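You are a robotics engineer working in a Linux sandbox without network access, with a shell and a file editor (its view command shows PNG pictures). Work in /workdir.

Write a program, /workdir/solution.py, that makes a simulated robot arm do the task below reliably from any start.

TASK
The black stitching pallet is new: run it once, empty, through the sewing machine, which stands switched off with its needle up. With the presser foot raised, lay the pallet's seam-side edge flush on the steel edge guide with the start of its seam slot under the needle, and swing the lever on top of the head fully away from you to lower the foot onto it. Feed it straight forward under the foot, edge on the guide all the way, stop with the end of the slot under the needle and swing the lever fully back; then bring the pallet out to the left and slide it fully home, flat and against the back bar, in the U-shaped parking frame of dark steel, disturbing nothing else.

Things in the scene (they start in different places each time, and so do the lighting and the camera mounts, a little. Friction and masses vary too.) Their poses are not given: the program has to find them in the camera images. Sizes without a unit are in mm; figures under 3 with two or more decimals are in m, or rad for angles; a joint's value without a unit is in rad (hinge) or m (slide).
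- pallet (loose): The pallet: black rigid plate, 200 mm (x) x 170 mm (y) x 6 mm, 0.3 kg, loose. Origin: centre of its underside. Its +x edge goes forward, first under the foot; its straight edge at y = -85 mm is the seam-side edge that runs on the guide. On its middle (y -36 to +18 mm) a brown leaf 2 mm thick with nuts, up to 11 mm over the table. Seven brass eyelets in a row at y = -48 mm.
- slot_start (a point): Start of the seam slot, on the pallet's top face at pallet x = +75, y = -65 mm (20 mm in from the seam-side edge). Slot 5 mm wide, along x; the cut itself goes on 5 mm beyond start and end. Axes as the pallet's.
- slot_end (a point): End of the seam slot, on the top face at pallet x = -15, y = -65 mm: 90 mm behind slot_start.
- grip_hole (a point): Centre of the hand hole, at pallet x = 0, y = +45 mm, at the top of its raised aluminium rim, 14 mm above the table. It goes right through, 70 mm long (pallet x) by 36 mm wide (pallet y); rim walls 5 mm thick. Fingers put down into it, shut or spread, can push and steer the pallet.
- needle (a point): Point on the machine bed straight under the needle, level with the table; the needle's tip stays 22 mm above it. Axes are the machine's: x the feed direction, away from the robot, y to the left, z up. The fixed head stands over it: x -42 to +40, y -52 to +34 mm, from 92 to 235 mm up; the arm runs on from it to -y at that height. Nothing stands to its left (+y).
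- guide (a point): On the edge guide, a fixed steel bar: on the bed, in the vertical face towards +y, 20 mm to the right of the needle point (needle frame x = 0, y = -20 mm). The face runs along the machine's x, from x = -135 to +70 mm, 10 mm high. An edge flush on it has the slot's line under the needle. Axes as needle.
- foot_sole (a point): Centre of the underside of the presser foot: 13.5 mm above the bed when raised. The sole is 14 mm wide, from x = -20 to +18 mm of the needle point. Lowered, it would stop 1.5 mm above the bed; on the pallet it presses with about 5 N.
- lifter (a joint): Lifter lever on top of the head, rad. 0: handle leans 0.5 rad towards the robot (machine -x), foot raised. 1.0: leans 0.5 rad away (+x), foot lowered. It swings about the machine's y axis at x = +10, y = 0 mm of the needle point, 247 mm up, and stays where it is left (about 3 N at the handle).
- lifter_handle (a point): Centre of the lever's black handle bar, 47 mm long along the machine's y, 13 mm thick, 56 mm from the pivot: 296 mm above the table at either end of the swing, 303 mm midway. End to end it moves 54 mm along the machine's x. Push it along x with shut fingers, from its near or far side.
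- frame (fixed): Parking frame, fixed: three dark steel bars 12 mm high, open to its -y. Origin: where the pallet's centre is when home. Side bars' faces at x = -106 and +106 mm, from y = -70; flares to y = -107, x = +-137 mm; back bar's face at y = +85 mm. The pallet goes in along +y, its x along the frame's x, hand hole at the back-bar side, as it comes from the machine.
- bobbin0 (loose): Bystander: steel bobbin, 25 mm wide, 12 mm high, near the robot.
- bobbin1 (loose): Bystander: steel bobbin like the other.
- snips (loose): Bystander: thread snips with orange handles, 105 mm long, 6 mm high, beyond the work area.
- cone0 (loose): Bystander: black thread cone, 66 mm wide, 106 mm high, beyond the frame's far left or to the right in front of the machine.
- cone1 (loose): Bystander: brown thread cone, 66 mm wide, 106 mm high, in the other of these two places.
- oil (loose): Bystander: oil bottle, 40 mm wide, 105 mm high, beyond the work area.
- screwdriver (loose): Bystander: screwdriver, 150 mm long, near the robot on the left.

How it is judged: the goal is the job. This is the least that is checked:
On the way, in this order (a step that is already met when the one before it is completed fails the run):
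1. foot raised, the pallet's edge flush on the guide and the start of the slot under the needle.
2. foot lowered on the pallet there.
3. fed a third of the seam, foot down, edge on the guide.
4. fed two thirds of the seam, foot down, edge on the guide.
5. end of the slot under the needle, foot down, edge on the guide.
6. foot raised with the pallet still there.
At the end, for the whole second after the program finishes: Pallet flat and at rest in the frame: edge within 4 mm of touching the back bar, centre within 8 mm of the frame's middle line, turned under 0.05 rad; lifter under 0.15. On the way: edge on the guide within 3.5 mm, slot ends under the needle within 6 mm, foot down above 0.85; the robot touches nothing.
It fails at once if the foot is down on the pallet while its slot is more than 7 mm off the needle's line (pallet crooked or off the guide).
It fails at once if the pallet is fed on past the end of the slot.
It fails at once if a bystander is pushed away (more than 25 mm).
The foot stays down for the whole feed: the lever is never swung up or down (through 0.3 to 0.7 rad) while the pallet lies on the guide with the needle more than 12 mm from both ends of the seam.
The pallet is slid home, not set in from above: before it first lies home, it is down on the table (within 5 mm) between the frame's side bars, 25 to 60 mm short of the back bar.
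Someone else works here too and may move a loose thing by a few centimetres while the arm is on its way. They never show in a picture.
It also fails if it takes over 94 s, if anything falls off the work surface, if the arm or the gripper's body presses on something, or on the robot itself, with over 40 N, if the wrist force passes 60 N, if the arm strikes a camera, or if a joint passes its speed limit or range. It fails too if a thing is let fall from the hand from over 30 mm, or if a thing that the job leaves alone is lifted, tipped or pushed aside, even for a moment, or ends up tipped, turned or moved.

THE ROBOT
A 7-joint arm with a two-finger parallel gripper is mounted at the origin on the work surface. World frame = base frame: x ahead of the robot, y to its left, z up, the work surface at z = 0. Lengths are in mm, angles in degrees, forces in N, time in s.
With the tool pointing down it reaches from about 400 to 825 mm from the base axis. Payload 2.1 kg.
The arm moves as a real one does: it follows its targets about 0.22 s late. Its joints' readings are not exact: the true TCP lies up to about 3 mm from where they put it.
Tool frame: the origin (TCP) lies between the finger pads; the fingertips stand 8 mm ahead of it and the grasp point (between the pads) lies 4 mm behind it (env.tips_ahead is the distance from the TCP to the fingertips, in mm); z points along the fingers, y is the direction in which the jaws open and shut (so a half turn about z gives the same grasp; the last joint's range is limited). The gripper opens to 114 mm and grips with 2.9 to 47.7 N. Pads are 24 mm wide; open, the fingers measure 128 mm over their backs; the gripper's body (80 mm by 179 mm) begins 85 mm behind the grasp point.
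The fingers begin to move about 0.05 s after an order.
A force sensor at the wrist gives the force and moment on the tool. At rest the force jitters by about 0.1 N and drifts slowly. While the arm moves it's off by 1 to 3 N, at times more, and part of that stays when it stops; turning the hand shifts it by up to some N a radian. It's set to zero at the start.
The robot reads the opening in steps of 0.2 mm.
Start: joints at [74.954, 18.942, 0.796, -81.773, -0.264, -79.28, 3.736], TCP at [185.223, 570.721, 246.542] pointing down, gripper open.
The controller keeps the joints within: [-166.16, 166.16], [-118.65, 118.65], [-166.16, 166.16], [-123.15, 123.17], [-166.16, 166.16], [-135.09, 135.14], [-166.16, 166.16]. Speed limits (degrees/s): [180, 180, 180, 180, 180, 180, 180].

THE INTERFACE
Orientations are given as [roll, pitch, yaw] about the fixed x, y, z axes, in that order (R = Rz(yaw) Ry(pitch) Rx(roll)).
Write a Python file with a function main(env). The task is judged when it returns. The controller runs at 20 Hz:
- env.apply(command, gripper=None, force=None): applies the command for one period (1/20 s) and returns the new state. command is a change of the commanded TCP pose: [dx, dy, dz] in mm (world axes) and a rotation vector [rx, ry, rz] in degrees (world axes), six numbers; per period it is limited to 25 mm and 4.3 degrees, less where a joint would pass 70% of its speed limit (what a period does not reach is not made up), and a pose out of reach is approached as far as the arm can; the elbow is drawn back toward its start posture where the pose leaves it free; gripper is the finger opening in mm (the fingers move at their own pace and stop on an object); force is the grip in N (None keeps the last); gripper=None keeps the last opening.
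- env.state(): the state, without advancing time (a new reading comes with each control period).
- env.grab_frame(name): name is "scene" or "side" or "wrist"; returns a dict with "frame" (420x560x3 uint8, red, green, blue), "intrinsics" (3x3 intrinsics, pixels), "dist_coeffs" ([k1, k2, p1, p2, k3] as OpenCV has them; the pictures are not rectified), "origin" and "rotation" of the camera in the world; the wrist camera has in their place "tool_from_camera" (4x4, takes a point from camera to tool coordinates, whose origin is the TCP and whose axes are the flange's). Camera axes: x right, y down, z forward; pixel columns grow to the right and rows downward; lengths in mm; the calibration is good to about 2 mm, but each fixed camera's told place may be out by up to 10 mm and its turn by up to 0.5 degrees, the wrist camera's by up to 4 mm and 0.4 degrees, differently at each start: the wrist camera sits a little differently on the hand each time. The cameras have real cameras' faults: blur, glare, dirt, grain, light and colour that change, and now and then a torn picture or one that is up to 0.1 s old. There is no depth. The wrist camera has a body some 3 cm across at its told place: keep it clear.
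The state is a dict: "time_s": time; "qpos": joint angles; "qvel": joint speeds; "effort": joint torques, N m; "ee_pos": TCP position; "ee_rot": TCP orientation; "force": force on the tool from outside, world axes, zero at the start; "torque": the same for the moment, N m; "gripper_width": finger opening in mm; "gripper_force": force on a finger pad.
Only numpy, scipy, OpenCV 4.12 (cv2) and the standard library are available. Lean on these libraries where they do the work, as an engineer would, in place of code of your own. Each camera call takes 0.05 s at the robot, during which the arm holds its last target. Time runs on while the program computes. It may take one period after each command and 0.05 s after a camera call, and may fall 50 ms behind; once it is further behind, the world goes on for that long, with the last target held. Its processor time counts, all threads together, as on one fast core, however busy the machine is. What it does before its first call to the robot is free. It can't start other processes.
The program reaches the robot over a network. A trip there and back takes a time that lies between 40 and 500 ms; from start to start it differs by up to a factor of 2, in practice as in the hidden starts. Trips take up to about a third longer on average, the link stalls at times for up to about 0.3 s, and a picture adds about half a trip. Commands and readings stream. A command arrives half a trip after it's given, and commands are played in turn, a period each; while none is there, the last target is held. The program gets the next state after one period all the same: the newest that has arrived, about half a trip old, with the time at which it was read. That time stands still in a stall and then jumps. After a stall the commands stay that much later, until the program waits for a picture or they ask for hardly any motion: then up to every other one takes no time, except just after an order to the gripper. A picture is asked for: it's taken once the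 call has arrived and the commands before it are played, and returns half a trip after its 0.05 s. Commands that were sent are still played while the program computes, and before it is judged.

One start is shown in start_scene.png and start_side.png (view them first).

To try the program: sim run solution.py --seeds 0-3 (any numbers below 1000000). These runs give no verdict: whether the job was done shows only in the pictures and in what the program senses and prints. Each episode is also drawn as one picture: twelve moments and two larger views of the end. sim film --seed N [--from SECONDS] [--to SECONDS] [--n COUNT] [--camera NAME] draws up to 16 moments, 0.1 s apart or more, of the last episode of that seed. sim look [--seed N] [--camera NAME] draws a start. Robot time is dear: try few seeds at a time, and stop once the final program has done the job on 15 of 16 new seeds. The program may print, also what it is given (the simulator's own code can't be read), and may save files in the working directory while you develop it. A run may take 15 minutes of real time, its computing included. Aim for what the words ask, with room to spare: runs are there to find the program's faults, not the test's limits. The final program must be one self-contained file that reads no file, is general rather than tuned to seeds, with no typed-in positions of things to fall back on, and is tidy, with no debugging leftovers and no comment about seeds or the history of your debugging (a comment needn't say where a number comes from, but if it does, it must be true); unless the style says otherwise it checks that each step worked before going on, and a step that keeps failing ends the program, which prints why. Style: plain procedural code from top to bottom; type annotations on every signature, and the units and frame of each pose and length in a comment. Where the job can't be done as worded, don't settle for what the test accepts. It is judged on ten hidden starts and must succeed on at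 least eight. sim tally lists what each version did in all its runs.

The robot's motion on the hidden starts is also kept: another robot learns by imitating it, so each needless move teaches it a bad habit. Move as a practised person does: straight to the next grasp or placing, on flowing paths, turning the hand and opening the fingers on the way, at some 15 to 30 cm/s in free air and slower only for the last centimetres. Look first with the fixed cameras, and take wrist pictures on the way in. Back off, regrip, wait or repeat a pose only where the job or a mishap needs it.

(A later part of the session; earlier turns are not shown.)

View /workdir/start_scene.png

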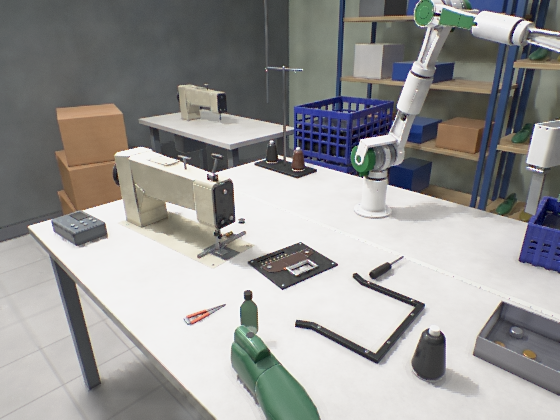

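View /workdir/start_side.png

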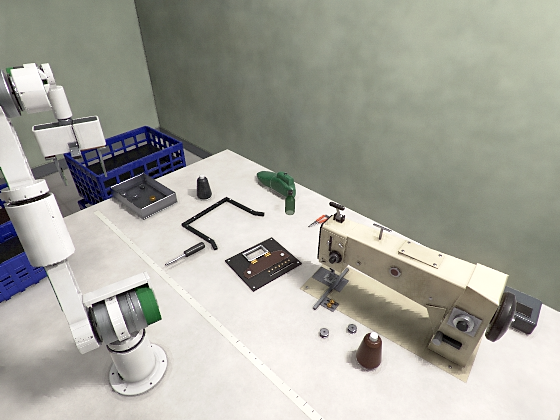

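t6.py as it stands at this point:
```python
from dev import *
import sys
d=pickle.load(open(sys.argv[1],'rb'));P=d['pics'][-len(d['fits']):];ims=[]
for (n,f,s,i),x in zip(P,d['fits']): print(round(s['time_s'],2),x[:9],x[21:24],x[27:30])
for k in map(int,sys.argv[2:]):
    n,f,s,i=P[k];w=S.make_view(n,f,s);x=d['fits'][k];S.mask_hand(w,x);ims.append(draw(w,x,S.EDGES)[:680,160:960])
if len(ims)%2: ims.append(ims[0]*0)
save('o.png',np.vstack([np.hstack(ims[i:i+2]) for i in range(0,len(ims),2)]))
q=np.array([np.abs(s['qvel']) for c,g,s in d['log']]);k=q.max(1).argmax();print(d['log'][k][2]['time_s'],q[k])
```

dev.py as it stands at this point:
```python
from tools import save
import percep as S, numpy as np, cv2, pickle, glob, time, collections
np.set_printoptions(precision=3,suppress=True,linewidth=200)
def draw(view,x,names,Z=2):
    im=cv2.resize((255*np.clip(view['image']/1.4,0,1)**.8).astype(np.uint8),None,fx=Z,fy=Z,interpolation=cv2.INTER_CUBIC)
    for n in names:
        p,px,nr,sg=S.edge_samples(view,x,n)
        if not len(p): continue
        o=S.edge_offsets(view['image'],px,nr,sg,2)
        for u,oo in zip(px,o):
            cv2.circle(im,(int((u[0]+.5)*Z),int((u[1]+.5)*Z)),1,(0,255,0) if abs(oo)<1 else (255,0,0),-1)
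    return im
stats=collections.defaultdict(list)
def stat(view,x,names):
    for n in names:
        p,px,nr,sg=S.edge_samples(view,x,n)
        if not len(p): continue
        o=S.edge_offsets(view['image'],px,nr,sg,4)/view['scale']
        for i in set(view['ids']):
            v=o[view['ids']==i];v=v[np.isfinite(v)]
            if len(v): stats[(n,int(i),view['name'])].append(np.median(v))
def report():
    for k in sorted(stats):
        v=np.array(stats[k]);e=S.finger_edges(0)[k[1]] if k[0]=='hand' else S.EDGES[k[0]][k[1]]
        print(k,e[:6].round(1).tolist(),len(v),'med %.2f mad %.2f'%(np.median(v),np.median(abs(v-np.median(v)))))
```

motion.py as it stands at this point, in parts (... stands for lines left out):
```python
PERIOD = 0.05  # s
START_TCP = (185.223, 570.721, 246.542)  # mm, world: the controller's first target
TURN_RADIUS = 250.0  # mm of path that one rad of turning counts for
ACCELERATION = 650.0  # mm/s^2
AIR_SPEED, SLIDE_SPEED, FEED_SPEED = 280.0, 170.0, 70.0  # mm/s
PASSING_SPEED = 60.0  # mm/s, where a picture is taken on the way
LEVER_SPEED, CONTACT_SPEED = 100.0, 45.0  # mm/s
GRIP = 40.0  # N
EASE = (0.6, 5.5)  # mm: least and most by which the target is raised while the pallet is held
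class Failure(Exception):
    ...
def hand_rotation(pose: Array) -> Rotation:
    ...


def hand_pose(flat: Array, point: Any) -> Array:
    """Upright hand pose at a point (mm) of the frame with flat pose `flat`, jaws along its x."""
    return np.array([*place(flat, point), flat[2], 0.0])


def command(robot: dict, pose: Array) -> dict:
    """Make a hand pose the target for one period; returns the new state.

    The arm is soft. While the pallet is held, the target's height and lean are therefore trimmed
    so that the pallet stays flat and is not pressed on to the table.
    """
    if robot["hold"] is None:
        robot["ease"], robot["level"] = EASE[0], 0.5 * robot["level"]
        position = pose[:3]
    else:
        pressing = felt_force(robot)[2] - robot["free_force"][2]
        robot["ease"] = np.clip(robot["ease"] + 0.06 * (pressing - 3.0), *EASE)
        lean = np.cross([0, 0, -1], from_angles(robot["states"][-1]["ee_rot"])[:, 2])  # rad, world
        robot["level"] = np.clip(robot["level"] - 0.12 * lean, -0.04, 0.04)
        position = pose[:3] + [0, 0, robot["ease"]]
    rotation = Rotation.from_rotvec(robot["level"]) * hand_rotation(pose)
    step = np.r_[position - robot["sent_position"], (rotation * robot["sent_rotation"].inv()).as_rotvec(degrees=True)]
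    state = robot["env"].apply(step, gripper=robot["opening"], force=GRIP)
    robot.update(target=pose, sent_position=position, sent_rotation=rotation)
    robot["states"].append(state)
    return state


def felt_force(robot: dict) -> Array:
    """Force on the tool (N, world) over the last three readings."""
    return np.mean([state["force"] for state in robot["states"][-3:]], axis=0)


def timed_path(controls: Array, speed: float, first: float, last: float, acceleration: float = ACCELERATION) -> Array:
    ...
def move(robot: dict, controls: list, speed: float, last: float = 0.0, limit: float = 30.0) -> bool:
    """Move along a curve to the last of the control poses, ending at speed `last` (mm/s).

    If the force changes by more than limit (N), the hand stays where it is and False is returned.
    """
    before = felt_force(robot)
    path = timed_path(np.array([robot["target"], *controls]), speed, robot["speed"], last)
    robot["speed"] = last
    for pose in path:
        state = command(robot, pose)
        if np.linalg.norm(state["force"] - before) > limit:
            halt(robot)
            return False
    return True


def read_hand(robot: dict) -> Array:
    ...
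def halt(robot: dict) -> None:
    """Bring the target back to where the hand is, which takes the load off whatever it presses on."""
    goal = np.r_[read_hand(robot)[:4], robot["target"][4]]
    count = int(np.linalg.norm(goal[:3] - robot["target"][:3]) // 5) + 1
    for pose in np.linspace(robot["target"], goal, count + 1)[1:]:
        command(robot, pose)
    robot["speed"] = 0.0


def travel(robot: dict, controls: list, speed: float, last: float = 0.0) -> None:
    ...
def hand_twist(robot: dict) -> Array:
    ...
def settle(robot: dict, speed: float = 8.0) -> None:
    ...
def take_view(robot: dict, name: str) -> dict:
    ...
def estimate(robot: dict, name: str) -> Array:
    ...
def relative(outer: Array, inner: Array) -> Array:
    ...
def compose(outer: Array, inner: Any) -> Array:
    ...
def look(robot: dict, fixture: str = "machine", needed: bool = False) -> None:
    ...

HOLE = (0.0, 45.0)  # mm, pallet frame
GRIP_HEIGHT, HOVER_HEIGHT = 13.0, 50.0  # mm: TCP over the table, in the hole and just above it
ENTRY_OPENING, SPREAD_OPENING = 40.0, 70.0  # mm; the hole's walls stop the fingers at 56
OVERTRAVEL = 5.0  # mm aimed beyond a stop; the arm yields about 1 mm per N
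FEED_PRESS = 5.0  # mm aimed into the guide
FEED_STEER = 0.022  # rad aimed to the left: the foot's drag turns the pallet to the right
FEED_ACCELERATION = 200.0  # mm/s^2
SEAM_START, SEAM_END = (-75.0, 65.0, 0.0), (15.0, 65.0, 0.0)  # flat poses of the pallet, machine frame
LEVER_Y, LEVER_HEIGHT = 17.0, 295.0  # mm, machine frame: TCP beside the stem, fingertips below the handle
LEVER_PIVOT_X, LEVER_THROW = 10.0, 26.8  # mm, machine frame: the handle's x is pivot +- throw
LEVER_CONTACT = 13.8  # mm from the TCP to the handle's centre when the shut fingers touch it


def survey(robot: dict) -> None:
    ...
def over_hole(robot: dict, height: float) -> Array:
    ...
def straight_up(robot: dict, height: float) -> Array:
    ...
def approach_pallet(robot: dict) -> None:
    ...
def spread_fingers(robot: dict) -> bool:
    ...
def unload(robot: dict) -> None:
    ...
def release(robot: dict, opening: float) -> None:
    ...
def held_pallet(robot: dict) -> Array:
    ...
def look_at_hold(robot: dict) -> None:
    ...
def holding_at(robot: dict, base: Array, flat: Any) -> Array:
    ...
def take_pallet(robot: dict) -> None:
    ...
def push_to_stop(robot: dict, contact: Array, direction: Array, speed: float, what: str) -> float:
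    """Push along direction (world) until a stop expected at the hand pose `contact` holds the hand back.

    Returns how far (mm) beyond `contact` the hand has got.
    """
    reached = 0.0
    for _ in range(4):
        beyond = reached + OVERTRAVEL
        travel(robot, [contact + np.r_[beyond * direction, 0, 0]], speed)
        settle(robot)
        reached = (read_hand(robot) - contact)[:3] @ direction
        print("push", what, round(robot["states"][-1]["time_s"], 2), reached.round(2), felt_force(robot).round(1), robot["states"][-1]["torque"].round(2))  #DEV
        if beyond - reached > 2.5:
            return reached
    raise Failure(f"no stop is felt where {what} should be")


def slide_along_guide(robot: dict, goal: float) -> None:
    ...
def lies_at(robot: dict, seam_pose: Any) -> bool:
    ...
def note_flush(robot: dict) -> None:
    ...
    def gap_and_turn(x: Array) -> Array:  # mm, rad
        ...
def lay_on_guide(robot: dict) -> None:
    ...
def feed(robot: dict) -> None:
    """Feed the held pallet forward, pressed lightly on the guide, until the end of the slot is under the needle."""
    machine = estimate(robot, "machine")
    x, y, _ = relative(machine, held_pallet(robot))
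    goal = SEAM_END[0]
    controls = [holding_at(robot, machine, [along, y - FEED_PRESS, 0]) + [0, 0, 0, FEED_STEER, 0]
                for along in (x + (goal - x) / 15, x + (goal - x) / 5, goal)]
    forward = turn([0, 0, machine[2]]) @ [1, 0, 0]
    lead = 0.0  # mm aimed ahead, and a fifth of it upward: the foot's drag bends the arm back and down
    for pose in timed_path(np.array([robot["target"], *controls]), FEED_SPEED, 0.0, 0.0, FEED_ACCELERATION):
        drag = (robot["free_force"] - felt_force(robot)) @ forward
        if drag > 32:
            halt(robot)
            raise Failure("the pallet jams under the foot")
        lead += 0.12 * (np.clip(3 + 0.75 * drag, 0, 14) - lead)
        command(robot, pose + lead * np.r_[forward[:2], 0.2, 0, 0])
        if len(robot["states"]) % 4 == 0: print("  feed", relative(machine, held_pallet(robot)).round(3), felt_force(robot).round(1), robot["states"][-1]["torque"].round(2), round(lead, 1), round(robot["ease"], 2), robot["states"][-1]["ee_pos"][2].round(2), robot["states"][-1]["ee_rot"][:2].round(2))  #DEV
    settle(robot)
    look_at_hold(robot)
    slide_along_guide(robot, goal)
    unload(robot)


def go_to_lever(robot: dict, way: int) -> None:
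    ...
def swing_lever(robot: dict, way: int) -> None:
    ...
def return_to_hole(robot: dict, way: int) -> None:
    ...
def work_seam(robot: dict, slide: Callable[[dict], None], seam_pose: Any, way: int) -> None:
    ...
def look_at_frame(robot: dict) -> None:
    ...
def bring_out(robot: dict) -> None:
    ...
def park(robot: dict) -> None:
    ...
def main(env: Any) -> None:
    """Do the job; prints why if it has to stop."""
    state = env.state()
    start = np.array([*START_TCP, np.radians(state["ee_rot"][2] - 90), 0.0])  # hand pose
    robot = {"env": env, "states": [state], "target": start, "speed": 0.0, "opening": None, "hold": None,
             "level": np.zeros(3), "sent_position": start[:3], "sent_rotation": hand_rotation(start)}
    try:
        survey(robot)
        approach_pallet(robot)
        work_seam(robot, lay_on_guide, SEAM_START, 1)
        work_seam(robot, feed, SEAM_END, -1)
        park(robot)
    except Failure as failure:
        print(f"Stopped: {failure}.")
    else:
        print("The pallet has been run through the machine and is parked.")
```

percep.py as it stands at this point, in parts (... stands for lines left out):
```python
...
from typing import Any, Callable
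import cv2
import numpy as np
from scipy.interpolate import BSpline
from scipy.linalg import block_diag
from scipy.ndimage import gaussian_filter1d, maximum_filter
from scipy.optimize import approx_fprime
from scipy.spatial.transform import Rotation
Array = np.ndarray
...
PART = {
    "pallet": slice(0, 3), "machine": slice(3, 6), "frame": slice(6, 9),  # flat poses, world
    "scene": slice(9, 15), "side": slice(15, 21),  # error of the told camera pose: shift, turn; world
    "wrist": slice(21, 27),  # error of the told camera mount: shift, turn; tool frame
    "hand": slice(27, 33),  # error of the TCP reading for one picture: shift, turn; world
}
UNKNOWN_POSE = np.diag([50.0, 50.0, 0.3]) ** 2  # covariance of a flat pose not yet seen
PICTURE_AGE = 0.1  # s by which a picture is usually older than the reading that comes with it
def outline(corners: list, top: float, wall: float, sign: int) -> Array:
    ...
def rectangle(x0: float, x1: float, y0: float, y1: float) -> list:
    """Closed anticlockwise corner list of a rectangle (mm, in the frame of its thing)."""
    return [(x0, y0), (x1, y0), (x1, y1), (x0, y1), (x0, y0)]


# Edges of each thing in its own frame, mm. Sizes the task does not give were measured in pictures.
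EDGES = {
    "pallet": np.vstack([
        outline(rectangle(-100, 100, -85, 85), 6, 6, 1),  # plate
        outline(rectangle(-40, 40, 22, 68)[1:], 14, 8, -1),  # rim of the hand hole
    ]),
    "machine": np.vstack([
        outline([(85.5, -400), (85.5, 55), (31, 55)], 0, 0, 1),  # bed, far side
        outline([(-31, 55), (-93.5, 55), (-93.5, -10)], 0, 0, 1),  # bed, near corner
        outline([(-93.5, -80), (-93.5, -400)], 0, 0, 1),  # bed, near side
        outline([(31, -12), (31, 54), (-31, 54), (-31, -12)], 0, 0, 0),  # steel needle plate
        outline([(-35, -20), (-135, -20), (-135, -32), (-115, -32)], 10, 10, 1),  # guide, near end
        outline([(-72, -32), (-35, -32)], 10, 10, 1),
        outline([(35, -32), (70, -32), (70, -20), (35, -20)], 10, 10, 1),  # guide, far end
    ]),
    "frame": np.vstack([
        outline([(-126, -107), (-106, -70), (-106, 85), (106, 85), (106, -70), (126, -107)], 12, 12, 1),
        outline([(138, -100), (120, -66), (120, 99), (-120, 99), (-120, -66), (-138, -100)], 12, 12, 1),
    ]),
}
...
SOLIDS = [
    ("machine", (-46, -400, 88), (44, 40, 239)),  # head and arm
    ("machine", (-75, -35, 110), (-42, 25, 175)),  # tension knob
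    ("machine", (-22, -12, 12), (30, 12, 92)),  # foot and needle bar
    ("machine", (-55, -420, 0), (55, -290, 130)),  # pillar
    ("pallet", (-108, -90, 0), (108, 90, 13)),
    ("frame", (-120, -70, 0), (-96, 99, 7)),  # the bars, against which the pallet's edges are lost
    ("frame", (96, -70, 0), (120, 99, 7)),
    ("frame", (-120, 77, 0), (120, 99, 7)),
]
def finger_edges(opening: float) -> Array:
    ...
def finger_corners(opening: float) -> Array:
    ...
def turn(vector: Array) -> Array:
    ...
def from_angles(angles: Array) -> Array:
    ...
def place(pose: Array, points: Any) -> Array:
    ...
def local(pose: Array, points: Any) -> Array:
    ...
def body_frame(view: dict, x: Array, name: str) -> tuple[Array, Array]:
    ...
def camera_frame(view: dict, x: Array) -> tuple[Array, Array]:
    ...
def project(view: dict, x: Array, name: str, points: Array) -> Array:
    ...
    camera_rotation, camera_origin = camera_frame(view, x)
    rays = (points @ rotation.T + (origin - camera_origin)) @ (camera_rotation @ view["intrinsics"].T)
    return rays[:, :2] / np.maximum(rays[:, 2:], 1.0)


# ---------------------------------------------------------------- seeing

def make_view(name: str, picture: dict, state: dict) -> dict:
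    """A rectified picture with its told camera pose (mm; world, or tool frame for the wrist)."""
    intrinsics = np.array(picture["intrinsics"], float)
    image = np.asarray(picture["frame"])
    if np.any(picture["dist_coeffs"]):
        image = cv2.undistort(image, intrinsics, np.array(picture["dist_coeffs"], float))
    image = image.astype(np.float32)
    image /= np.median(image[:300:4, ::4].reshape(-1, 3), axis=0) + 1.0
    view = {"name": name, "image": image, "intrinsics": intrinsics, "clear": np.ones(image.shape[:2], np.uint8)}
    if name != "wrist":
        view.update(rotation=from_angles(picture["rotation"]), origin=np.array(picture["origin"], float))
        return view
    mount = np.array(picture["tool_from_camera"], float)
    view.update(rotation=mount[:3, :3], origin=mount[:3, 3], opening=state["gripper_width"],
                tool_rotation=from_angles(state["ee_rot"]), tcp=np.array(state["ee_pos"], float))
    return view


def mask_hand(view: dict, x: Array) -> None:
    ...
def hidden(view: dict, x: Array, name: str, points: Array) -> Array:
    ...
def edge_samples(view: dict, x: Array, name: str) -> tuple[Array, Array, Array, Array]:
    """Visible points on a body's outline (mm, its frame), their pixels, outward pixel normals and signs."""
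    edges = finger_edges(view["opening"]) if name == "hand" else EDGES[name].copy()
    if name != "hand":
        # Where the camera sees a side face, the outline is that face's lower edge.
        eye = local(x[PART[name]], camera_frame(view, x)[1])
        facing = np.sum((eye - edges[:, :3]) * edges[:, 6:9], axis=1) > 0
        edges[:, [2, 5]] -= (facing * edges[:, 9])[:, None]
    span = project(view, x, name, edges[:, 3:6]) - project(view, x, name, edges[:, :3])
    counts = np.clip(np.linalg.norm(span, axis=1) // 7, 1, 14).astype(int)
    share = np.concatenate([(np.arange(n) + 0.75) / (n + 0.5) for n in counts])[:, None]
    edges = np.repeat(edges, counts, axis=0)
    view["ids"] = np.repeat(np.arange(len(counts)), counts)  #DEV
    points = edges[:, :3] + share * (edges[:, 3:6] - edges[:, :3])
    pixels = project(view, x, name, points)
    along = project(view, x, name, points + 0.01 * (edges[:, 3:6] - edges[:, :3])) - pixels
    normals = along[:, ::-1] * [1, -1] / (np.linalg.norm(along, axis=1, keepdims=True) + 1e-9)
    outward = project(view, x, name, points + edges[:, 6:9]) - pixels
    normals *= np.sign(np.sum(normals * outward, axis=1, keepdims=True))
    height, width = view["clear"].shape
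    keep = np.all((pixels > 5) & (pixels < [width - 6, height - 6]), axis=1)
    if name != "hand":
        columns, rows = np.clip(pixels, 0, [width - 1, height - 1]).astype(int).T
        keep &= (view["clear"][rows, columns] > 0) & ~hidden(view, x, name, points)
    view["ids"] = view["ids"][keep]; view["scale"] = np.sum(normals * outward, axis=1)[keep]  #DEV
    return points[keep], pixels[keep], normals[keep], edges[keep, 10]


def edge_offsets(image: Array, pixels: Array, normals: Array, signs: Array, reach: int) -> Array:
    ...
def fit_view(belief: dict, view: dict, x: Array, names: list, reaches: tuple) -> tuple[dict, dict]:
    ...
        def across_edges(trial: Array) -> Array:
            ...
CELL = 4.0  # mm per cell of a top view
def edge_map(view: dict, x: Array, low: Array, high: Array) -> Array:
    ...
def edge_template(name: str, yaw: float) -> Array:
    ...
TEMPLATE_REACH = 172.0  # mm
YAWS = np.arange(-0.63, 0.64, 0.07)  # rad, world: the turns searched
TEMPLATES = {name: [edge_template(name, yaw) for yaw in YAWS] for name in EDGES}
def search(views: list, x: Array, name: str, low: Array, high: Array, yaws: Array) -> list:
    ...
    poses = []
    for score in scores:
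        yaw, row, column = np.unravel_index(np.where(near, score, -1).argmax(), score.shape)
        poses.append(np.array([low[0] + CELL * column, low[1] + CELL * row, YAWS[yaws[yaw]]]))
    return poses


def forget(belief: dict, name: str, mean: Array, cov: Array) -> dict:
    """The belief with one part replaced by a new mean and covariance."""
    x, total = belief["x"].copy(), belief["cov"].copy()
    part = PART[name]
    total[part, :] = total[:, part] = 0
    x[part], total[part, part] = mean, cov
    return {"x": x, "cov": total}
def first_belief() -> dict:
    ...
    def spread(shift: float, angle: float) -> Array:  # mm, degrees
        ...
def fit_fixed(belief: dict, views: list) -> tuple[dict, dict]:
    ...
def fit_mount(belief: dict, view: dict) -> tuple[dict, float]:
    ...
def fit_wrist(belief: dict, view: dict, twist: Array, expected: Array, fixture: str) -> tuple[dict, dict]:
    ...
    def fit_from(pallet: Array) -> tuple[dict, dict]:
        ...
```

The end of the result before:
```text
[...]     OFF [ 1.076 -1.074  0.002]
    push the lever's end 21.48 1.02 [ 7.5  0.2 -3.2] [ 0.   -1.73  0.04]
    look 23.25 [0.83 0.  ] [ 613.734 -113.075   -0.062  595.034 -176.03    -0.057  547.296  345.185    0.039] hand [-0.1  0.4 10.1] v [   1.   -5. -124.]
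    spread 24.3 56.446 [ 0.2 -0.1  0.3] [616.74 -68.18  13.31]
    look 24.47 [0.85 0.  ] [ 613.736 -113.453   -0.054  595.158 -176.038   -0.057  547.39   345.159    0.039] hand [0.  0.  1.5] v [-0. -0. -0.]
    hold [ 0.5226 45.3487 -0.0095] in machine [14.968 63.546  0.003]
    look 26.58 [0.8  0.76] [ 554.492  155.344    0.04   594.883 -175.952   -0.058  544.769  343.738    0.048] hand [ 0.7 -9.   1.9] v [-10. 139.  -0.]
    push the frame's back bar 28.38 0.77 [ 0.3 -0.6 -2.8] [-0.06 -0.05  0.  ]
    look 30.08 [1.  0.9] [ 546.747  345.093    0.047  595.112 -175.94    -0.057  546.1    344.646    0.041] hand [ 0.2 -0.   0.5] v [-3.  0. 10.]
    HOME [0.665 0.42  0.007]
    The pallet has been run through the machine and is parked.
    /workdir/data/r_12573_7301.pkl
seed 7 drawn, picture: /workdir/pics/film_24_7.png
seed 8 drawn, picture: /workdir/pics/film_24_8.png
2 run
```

```bash
cd /workdir; python3 - <<'E'
def rep(a,b):
    global s
    assert s.count(a)==1,a
    s=s.replace(a,b)
s=open('motion.py').read()
a=s.index("def command(");b=s.index("def felt_force(")
s=s[:a]+'''def command(robot: dict, pose: Array, lean: Any = (0.0, 0.0, 0.0)) -> dict:
    """Make a hand pose, turned by the rotation vector lean (rad, world), the target for one period.

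    While the pallet is held, the target is raised as far as keeps the fingers from pressing it on to the table.
    """
    if robot["hold"] is None:
        robot["ease"] = 0.0
    else:
        pressing = felt_force(robot)[2] - robot["free_force"][2]
        robot["ease"] = np.clip(robot["ease"] + 0.06 * (pressing - 3.0), *EASE)
    position = pose[:3] + [0, 0, robot["ease"]]
    rotation = Rotation.from_rotvec(lean) * hand_rotation(pose)
    step = np.r_[position - robot["sent_position"], (rotation * robot["sent_rotation"].inv()).as_rotvec(degrees=True)]
    state = robot["env"].apply(step, gripper=robot["opening"], force=GRIP)
    robot.update(target=pose, sent_position=position, sent_rotation=rotation)
    robot["states"].append(state)
    return state


'''+s[b:]
rep(''', lean: Any = (0.0, 0.0, 0.0)) -> dict:
    """Make a hand pose, turned by the rotation vector lean (rad, world), the target for one period.''',''') -> dict:
    """Make a hand pose, turned by robot["lean"] (rotation vector, rad, world), the target for one period.''')
rep("Rotation.from_rotvec(lean)",'Rotation.from_rotvec(robot["lean"])')
rep('"level": np.zeros(3)','"lean": np.zeros(3), "ease": 0.0')
rep('''    goal = np.r_[read_hand(robot)[:4], robot["target"][4]]
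''','''    goal = np.r_[read_hand(robot)[:4], robot["target"][4]]
    robot.update(lean=np.zeros(3), ease=0.0, speed=0.0)
''')
rep('''        command(robot, pose)
    robot["speed"] = 0.0
''','''        command(robot, pose)
''')
rep('''    forward = turn([0, 0, machine[2]]) @ [1, 0, 0]
    lead = 0.0  # mm aimed ahead, and a fifth of it upward: the foot's drag bends the arm back and down
''','''    forward, left, _ = turn([0, 0, machine[2]]).T
    start = robot["target"]
    lead = 0.0  # mm aimed ahead: the foot's drag bends the arm back
''')
rep('''        command(robot, pose + lead * np.r_[forward[:2], 0.2, 0, 0])
''','''        bend = np.clip((pose - start)[:3] @ forward + lead, 0, max(lead, 8))  # mm by which the arm now gives
        robot["lean"] = -BEND_LEAN * bend * left
        command(robot, pose + np.r_[lead * forward[:2], BEND_DIP * bend, 0, 0])
''')
rep("FEED_ACCELERATION =","BEND_DIP, BEND_LEAN = 0.2, 0.0015  # mm and rad by which the hand dips and leans for each mm it is held back\nFEED_ACCELERATION =")
rep("beyond - reached > 2.5","beyond - reached > 2.0")
rep("        beyond = reached + OVERTRAVEL\n","")
rep("    reached = 0.0\n    for _ in range(4):\n","    for beyond in OVERTRAVEL + 3.0 * np.arange(5):\n")
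open('motion.py','w').write(s)
E
python3 t6.py data/r_12573_7301.pkl 2 3 5 6 >/dev/null; cat percep.py motion.py wrap.py > devrun.py; sim run devrun.py --seeds 6,7 | grep -v "  look"
```

View /workdir/pics/o.png

```text
seed 6: ran (31.45 s, 0.88 s of it while the program computed)
  peaks (forces smoothed over 0.04 s; joint_speed as a share of its limit): {'wrist_N': 22.54, 'joint_speed': 0.27}
  printed:
    survey [0.97 0.96 1.   0.93] [ 533.196   42.294   -0.108  606.466 -178.785   -0.039  554.089  332.478    0.109] [-1.34 -1.31  3.42]
    spread 6.04 56.446 [-0.4  0.3  0.4] [535.63  81.42  13.17]
    hold [ 0.3852 45.0568  0.0008] in machine [-82.129 218.563  -0.067]
    push the edge guide 7.92 0.74 [-0.8  3.1 -1.3] [0.83 0.06 0.16]
    hold [ 0.8238 44.9361 -0.0008] in machine [-77.334  63.706   0.002]
    flush [-1.2942  0.0021] [ 529.208 -117.553   -0.035  604.193 -184.771   -0.035  551.675  326.791    0.111]
    along 8.33 [-77.286  64.633  -0.002] [-4.8  5.3  3.3]
    along 8.74 [-76.164  64.77   -0.002] [-2.4  3.2 -0.7]
    OFF [ 0.71  -0.378 -0.006]
    push the lever's end 12.3 0.3 [-6.7  0.2 -2.5] [ 0.21  1.55 -0.03]
    spread 15.22 56.446 [-0.2  0.3  0.4] [533.51 -73.24  13.28]
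    hold [ 0.2851 44.6062 -0.0032] in machine [-73.995  64.454  -0.002]
      feed [-74.005  64.453  -0.002] [0.4 0.2 1. ] [ 0.    0.11 -0.08] 0.3 0.6 13.28 [179.84  -0.  ]
      feed [-74.005  64.454  -0.001] [0.6 0.1 0.8] [ 0.01  0.07 -0.18] 1.0 0.6 13.28 [179.84  -0.02]
      feed [-73.961  64.316   0.001] [-1.6  1.3  0.6] [ 0.25  0.02 -0.68] 1.6 0.6 13.64 [-179.83   -0.14]
      feed [-70.567  64.105   0.004] [-15.9   6.7  13.6] [ 1.33  1.86 -0.84] 4.2 1.22 14.39 [-179.12   -0.4 ]
      feed [-53.457  64.019   0.005] [-13.4   5.7   8.9] [ 1.04  1.43 -0.99] 8.1 3.46 14.18 [-179.36   -0.44]
      feed [-36.384  63.918   0.005] [-8.3  4.6  0.5] [ 0.81  1.09 -1.04] 9.2 3.99 14.26 [-179.46   -0.43]
      feed [-20.168  63.833   0.005] [-6.7  4.  -1.6] [ 0.81  0.99 -1.03] 8.8 3.13 14.58 [-179.51   -0.42]
      feed [-6.953 63.763  0.005] [-7.3  4.1 -1.4] [ 0.76  0.96 -1.05] 8.3 1.97 14.16 [-179.52   -0.42]
      feed [ 4.422 63.716  0.005] [-8.5  4.   0.9] [ 0.77  0.9  -1.05] 8.4 1.14 13.81 [-179.56   -0.4 ]
    hold [ 1.1843 44.1275  0.0026] in machine [13.84  64.158 -0.001]
    along 17.67 [13.84  64.158 -0.001] [-10.3   4.8   4.3]
    OFF [-0.105 -1.238 -0.005]
    push the lever's end 21.54 -0.81 [ 6.3  0.8 -2.7] [ 0.1  -1.89  0.04]
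    spread 24.36 56.446 [-0.3  0.1  0.5] [622.09 -76.42  13.33]
    hold [ 0.4281 44.731  -0.0021] in machine [14.932 64.324 -0.   ]
    push the frame's back bar 28.39 0.28 [-0.1 -0.4 -2.1] [-0.18 -0.15  0.01]
    HOME [ 0.29  -1.115  0.001]
    The pallet has been run through the machine and is parked.
    /workdir/data/r_12243_7260.pkl
seed 7: ran (32.22 s, 0.82 s of it while the program computed)
  peaks (forces smoothed over 0.04 s; joint_speed as a share of its limit): {'wrist_N': 21.92, 'joint_speed': 0.29}
  printed:
    survey [0.96 1.   1.   0.86] [ 491.678   51.246    0.208  603.332 -147.395   -0.087  553.881  343.592   -0.065] [-1.47  0.82  1.34]
    spread 6.12 56.446 [-1.1  0.1  1.7] [488.3   87.85  13.27]
    hold [ 0.3473 44.6876 -0.0029] in machine [-128.826  188.698    0.298]
    push the edge guide 8.11 2.37 [-0.6  0.8 -1.5] [0.04 0.01 0.  ]
    hold [ 0.688  44.6815 -0.0038] in machine [-75.256  63.942   0.002]
    flush [-1.0583  0.0016] [ 540.096  -86.015   -0.085  609.558 -156.802   -0.085  559.349  334.951   -0.063]
    along 8.53 [-75.448  64.335   0.002] [-0.9  1.3 -2.5]
    OFF [ 0.502 -0.834 -0.001]
    push the lever's end 12.36 -0.23 [-7.2  0.4 -2.6] [ 0.15  1.81 -0.03]
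    spread 15.53 56.278999999999996 [-0.1  0.1 -0.4] [544.59 -41.62  13.26]
    hold [ 0.2055 44.6157 -0.0029] in machine [-74.281  64.871  -0.001]
      feed [-74.278  64.872  -0.001] [0.3 0.1 0.7] [ 0.03  0.1  -0.05] 0.3 0.6 13.25 [179.79  -0.02]
      feed [-74.423  64.745   0.001] [ 1.1 -0.1 -0.4] [-0.04 -0.3  -0.06] 1.2 0.6 13.26 [179.83  -0.01]
      feed [-74.486  64.36    0.005] [-1.5  1.4  0.1] [ 0.55 -0.23 -0.31] 1.8 0.6 13.71 [-179.83   -0.12]
      feed [-70.468  64.249   0.005] [-14.7   6.5  12.4] [ 1.22  1.63 -0.67] 4.5 1.19 14.52 [-179.14   -0.28]
      feed [-54.508  64.189   0.006] [-12.8   6.2   9.3] [ 1.04  1.36 -0.72] 8.2 3.31 14.38 [-179.3    -0.33]
      feed [-36.966  64.129   0.006] [-8.4  5.2  1.6] [ 0.87  1.06 -0.8 ] 9.5 4.19 14.44 [-179.38   -0.34]
      feed [-21.625  64.072   0.006] [-7.5  4.4 -1.5] [ 0.84  0.98 -0.84] 9.4 3.51 14.66 [-179.4    -0.34]
      feed [-7.453 64.034  0.006] [-7.2  4.5 -1.3] [ 0.81  0.91 -0.84] 9.1 2.43 14.39 [-179.43   -0.34]
      feed [ 4.24  63.986  0.006] [-7.9  4.4  0.4] [ 0.79  0.82 -0.84] 9.0 1.58 14.09 [-179.49   -0.33]
    hold [ 0.9485 44.3665 -0.0015] in machine [13.937 64.205  0.004]
    along 17.97 [13.937 64.205  0.004] [-9.9  5.1  3.6]
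    OFF [ 0.344 -0.872  0.003]
    push the lever's end 21.94 -0.06 [ 7.7 -0.2 -3.3] [-0.09 -1.88  0.04]
    spread 24.77 56.446 [-0.4 -0.1  0.1] [633.02 -49.51  13.32]
    hold [ 0.0998 44.9325 -0.0011] in machine [14.846 64.209  0.004]
    push the frame's back bar 28.77 3.11 [-0.4 -0.2 -2.7] [ 0.08  0.05 -0.  ]
    push the frame's back bar 29.22 3.2 [-0.8 -2.4 -2.1] [-0.46  0.22  0.01]
    HOME [ 0.429 -0.353 -0.002]
    The pallet has been run through the machine and is parked.
    /workdir/data/r_12149_7146.pkl
seed 6 drawn, picture: /workdir/pics/film_26_6.png
seed 7 drawn, picture: /workdir/pics/film_26_7.png
2 run
```

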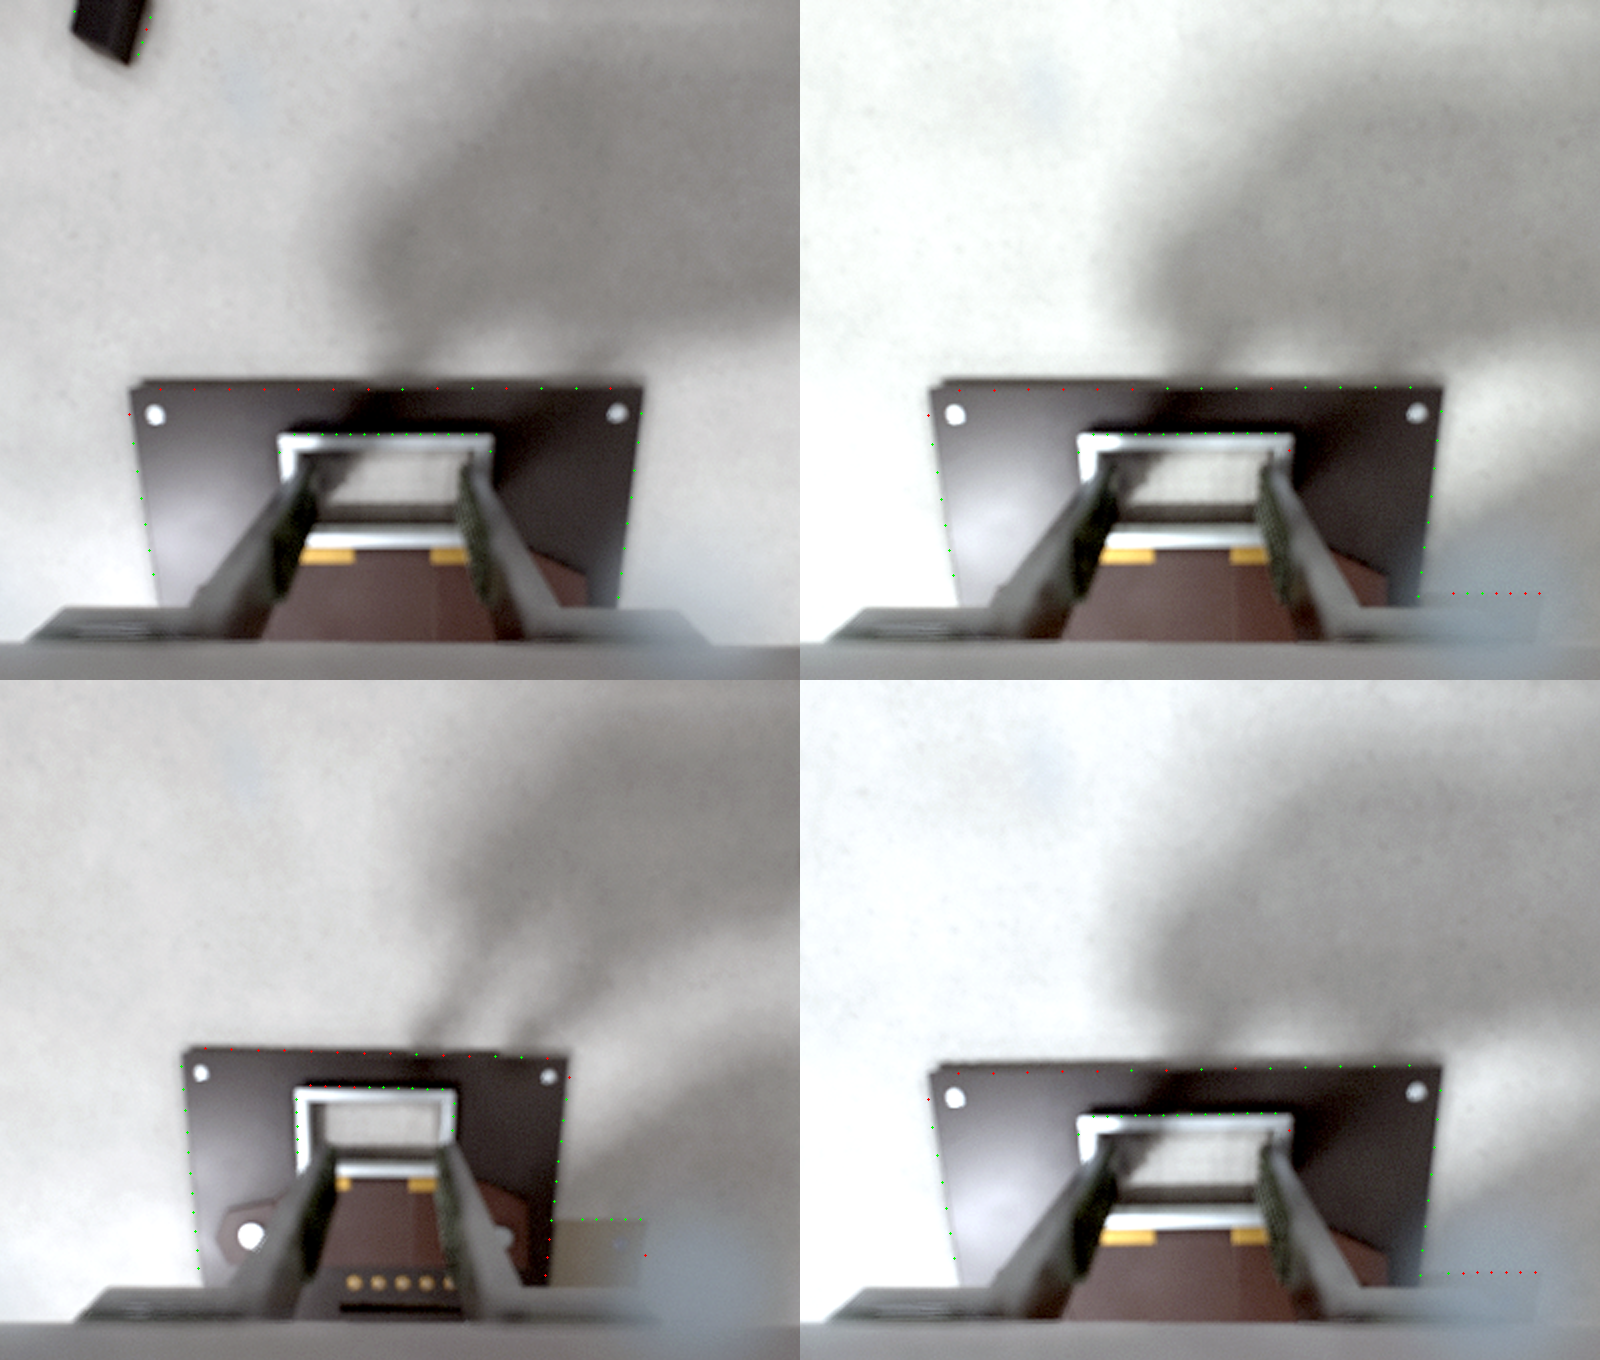

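```bash
cd /workdir; cat > t7.py <<'E'
from dev import *
for p in ('r_12149_7146','r_12243_7260'):
  d=pickle.load(open('data/%s.pkl'%p,'rb'));P=d['pics'][-len(d['fits']):]
  for k in (0,1,2,4):
    n,f,s,i=P[k];w=S.make_view(n,f,s);x=d['fits'][k];out=[]
    for c in ((-90,75),(90,75),(-90,-75),(90,-75)):
        g=np.mgrid[-8:8.1:.25,-8:8.1:.25].reshape(2,-1).T+c
        u=S.project(w,x,'pallet',np.c_[g,np.full(len(g),7)]).astype(np.float32)
        v=cv2.remap(w['image'],u[None],None,cv2.INTER_CUBIC)[0].mean(1);m=v>(v.max()+np.median(v))/2
        out.append(np.r_[g[m].mean(0),np.sqrt(m.sum()/16/np.pi)].round(1).tolist())
    print(out)
E
python3 t7.py
```

```text
[[-89.7, 76.3, 3.3], [91.0, 76.2, 3.2], [-90.1, -77.3, 3.9], [90.9, -76.6, 3.7]]
[[-89.0, 76.3, 3.1], [90.3, 76.2, 3.0], [-89.3, -80.3, 5.4], [90.0, -81.0, 4.6]]
[[-89.3, 76.5, 3.1], [90.4, 76.5, 2.9], [-90.2, -69.1, 2.3], [90.6, -68.9, 2.5]]
[[-88.8, 75.5, 3.3], [90.7, 75.4, 3.2], [-89.2, -74.1, 3.3], [96.1, -75.7, 2.4]]
[[-90.1, 75.4, 2.8], [89.6, 75.1, 3.1], [-90.5, -75.4, 3.5], [89.5, -77.7, 3.4]]
[[-90.0, 76.4, 2.9], [89.5, 76.2, 3.1], [-91.1, -68.9, 4.3], [90.4, -69.1, 4.7]]
[[-90.0, 76.5, 2.9], [89.8, 76.6, 3.1], [-89.6, -81.0, 1.7], [84.9, -79.6, 2.5]]
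[[-90.3, 74.8, 3.1], [88.9, 75.6, 3.3], [-90.0, -74.4, 3.3], [97.2, -74.1, 2.8]]
```

```bash
cd /workdir; cat > t8.py <<'E'
from dev import *
import sys
for p in sorted(glob.glob('data/r_*')):
  d=pickle.load(open(p,'rb'))
  if 'fits' not in d: continue
  P=d['pics'][-len(d['fits']):];V=[S.make_view(n,f,s) for n,f,s,i in d['pics'][:3]]
  b,_=S.fit_mount(S.first_belief(),V[2]);out=[]
  for (n,f,s,i),x in zip(P,d['fits']):
    if s['gripper_force']<20 or abs(s['torque'][2])>.15 or s['ee_pos'][1]>120: continue
    b['x'][:9]=x[:9];w=S.make_view(n,f,s);b2,sh=S.fit_wrist(S.forget(b,'machine',x[3:6],np.diag([1,1,1e-5])),w,np.zeros(6),x[:3],'machine')
    h=S.local(b2['x'][:3],s['ee_pos']);out.append('(%.1f %.1f %.3f %.2f)'%(h[0],h[1],np.radians(s['ee_rot'][2]-90)-b2['x'][2],sh['pallet']))
  print(p,*out)
E
python3 t8.py; python3 - <<'E'
s=open('percep.py').read()
s=s.replace('''# rim of the hand hole
''','''# rim of the hand hole
        *(outline(rectangle(x - 3, x + 3, y - 3, y + 3), 7, 0, -1) for x in (-90, 90) for y in (-76, 76)),  # screws
''')
s=s.replace('''    counts = np.clip(np.linalg.norm(span, axis=1) // 7, 1, 14).astype(int)
''','''    counts = np.minimum(np.round(np.linalg.norm(span, axis=1) / 7), 14).astype(int)
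''')
open('percep.py','w').write(s)
E
python3 t8.py
```

```text
data/r_12149_7146.pkl (0.3 44.7 -0.003 0.98) (0.4 44.6 -0.002 0.98) (0.3 44.6 -0.003 0.98) (0.3 45.1 -0.001 0.98)
data/r_12243_7260.pkl (0.4 45.1 0.001 0.91) (0.9 44.9 -0.001 0.96) (0.4 44.5 -0.004 0.89) (0.4 44.8 -0.003 0.91)
data/r_12573_7301.pkl (0.6 45.6 -0.008 0.76) (0.9 45.4 -0.013 0.80) (0.7 45.8 -0.023 0.80) (0.7 45.4 -0.009 0.85)
data/r_12149_7146.pkl (0.4 44.8 -0.003 0.96) (0.5 44.7 -0.002 0.94) (0.3 44.6 -0.003 0.96) (0.4 45.2 -0.001 0.96)
data/r_12243_7260.pkl (0.5 44.9 0.001 0.95) (0.8 44.8 -0.001 0.96) (0.3 44.3 -0.003 0.84) (0.4 44.7 -0.002 0.91)
data/r_12573_7301.pkl (0.6 45.7 -0.009 0.78) (0.8 45.4 -0.012 0.80) (0.5 46.0 -0.021 0.78) (0.6 45.5 -0.008 0.82)
```

```bash
cd /workdir; cat > t9.py <<'E'
from dev import *
d=pickle.load(open('data/r_12573_7301.pkl','rb'));P=d['pics'][-len(d['fits']):];V=[S.make_view(n,f,s) for n,f,s,i in d['pics'][:3]]
b,_=S.fit_mount(S.first_belief(),V[2]);print(b['x'][21:27])
for k in (0,1,4,5,8,9):
    n,f,s,i=P[k];x=d['fits'][k];b['x'][:9]=x[:9];w=S.make_view(n,f,s)
    tw=np.r_[-x[27:30]*10,0,0,0] if k in (0,1,5,9) else np.zeros(6)
    b2,sh=S.fit_wrist(S.forget(b,'machine',x[3:6],np.diag([1,1,1e-5])),w,tw,d['fits'][max(k-1,0)][:3],'machine');print(k,x[:3],b2['x'][:3],sh)
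E
python3 t9.py
```

```text
[-0.749  1.284  1.726  0.003 -0.001 -0.004]
0 [513.237  41.13    0.006] [512.928  40.915   0.008] {'pallet': 0.7976190476190477, 'machine': 0.8717948717948718}
1 [513.131  39.307   0.006] [513.246  39.774   0.011] {'pallet': 0.8412698412698413, 'machine': 0.0}
4 [ 526.565 -107.19    -0.052] [ 526.074 -107.257   -0.052] {'pallet': 1.0, 'machine': 0.4}
5 [ 524.976 -107.062   -0.075] [ 525.384 -107.815   -0.06 ] {'pallet': 0.6774193548387096, 'machine': 0.7}
8 [ 614.67  -113.166   -0.056] [ 614.069 -113.005   -0.056] {'pallet': 1.0, 'machine': 0.2}
9 [ 613.734 -113.075   -0.062] [ 613.477 -113.152   -0.061] {'pallet': 0.7903225806451613, 'machine': 0.0}
```

```bash
cd /workdir; cat > t10.py <<'E'
from dev import *
ims=[]
for p in ('r_12149_7146','r_12243_7260','r_12573_7301'):
  d=pickle.load(open('data/%s.pkl'%p,'rb'));P=d['pics'][-len(d['fits']):]
  for k in (-2,-1):
    n,f,s,i=P[k];w=S.make_view(n,f,s);x=d['fits'][k];S.mask_hand(w,x);ims.append(draw(w,x,['frame','pallet'])[:640,160:960]);stat(w,x,['frame'])
report();save('o.png',np.vstack([np.hstack(ims[i:i+2]) for i in (0,2,4)]))
E
python3 t10.py
```

View /workdir/pics/o.png

```text
('frame', 0, 'wrist') [-126.0, -107.0, 12.0, -106.0, -70.0, 12.0] 3 med 0.13 mad 0.62
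('frame', 1, 'wrist') [-106.0, -70.0, 12.0, -106.0, 85.0, 12.0] 3 med -0.52 mad 0.10
('frame', 3, 'wrist') [106.0, 85.0, 12.0, 106.0, -70.0, 12.0] 3 med -0.25 mad 0.06
('frame', 4, 'wrist') [106.0, -70.0, 12.0, 126.0, -107.0, 12.0] 3 med -0.41 mad 0.18
('frame', 5, 'wrist') [138.0, -100.0, 12.0, 120.0, -66.0, 12.0] 3 med -0.36 mad 0.56
('frame', 6, 'wrist') [120.0, -66.0, 12.0, 120.0, 99.0, 12.0] 6 med -0.15 mad 0.12
('frame', 7, 'wrist') [120.0, 99.0, 12.0, -120.0, 99.0, 12.0] 3 med 0.01 mad 0.02
('frame', 8, 'wrist') [-120.0, 99.0, 12.0, -120.0, -66.0, 12.0] 6 med -0.55 mad 0.31
('frame', 9, 'wrist') [-120.0, -66.0, 12.0, -138.0, -100.0, 12.0] 3 med 0.04 mad 0.48
```

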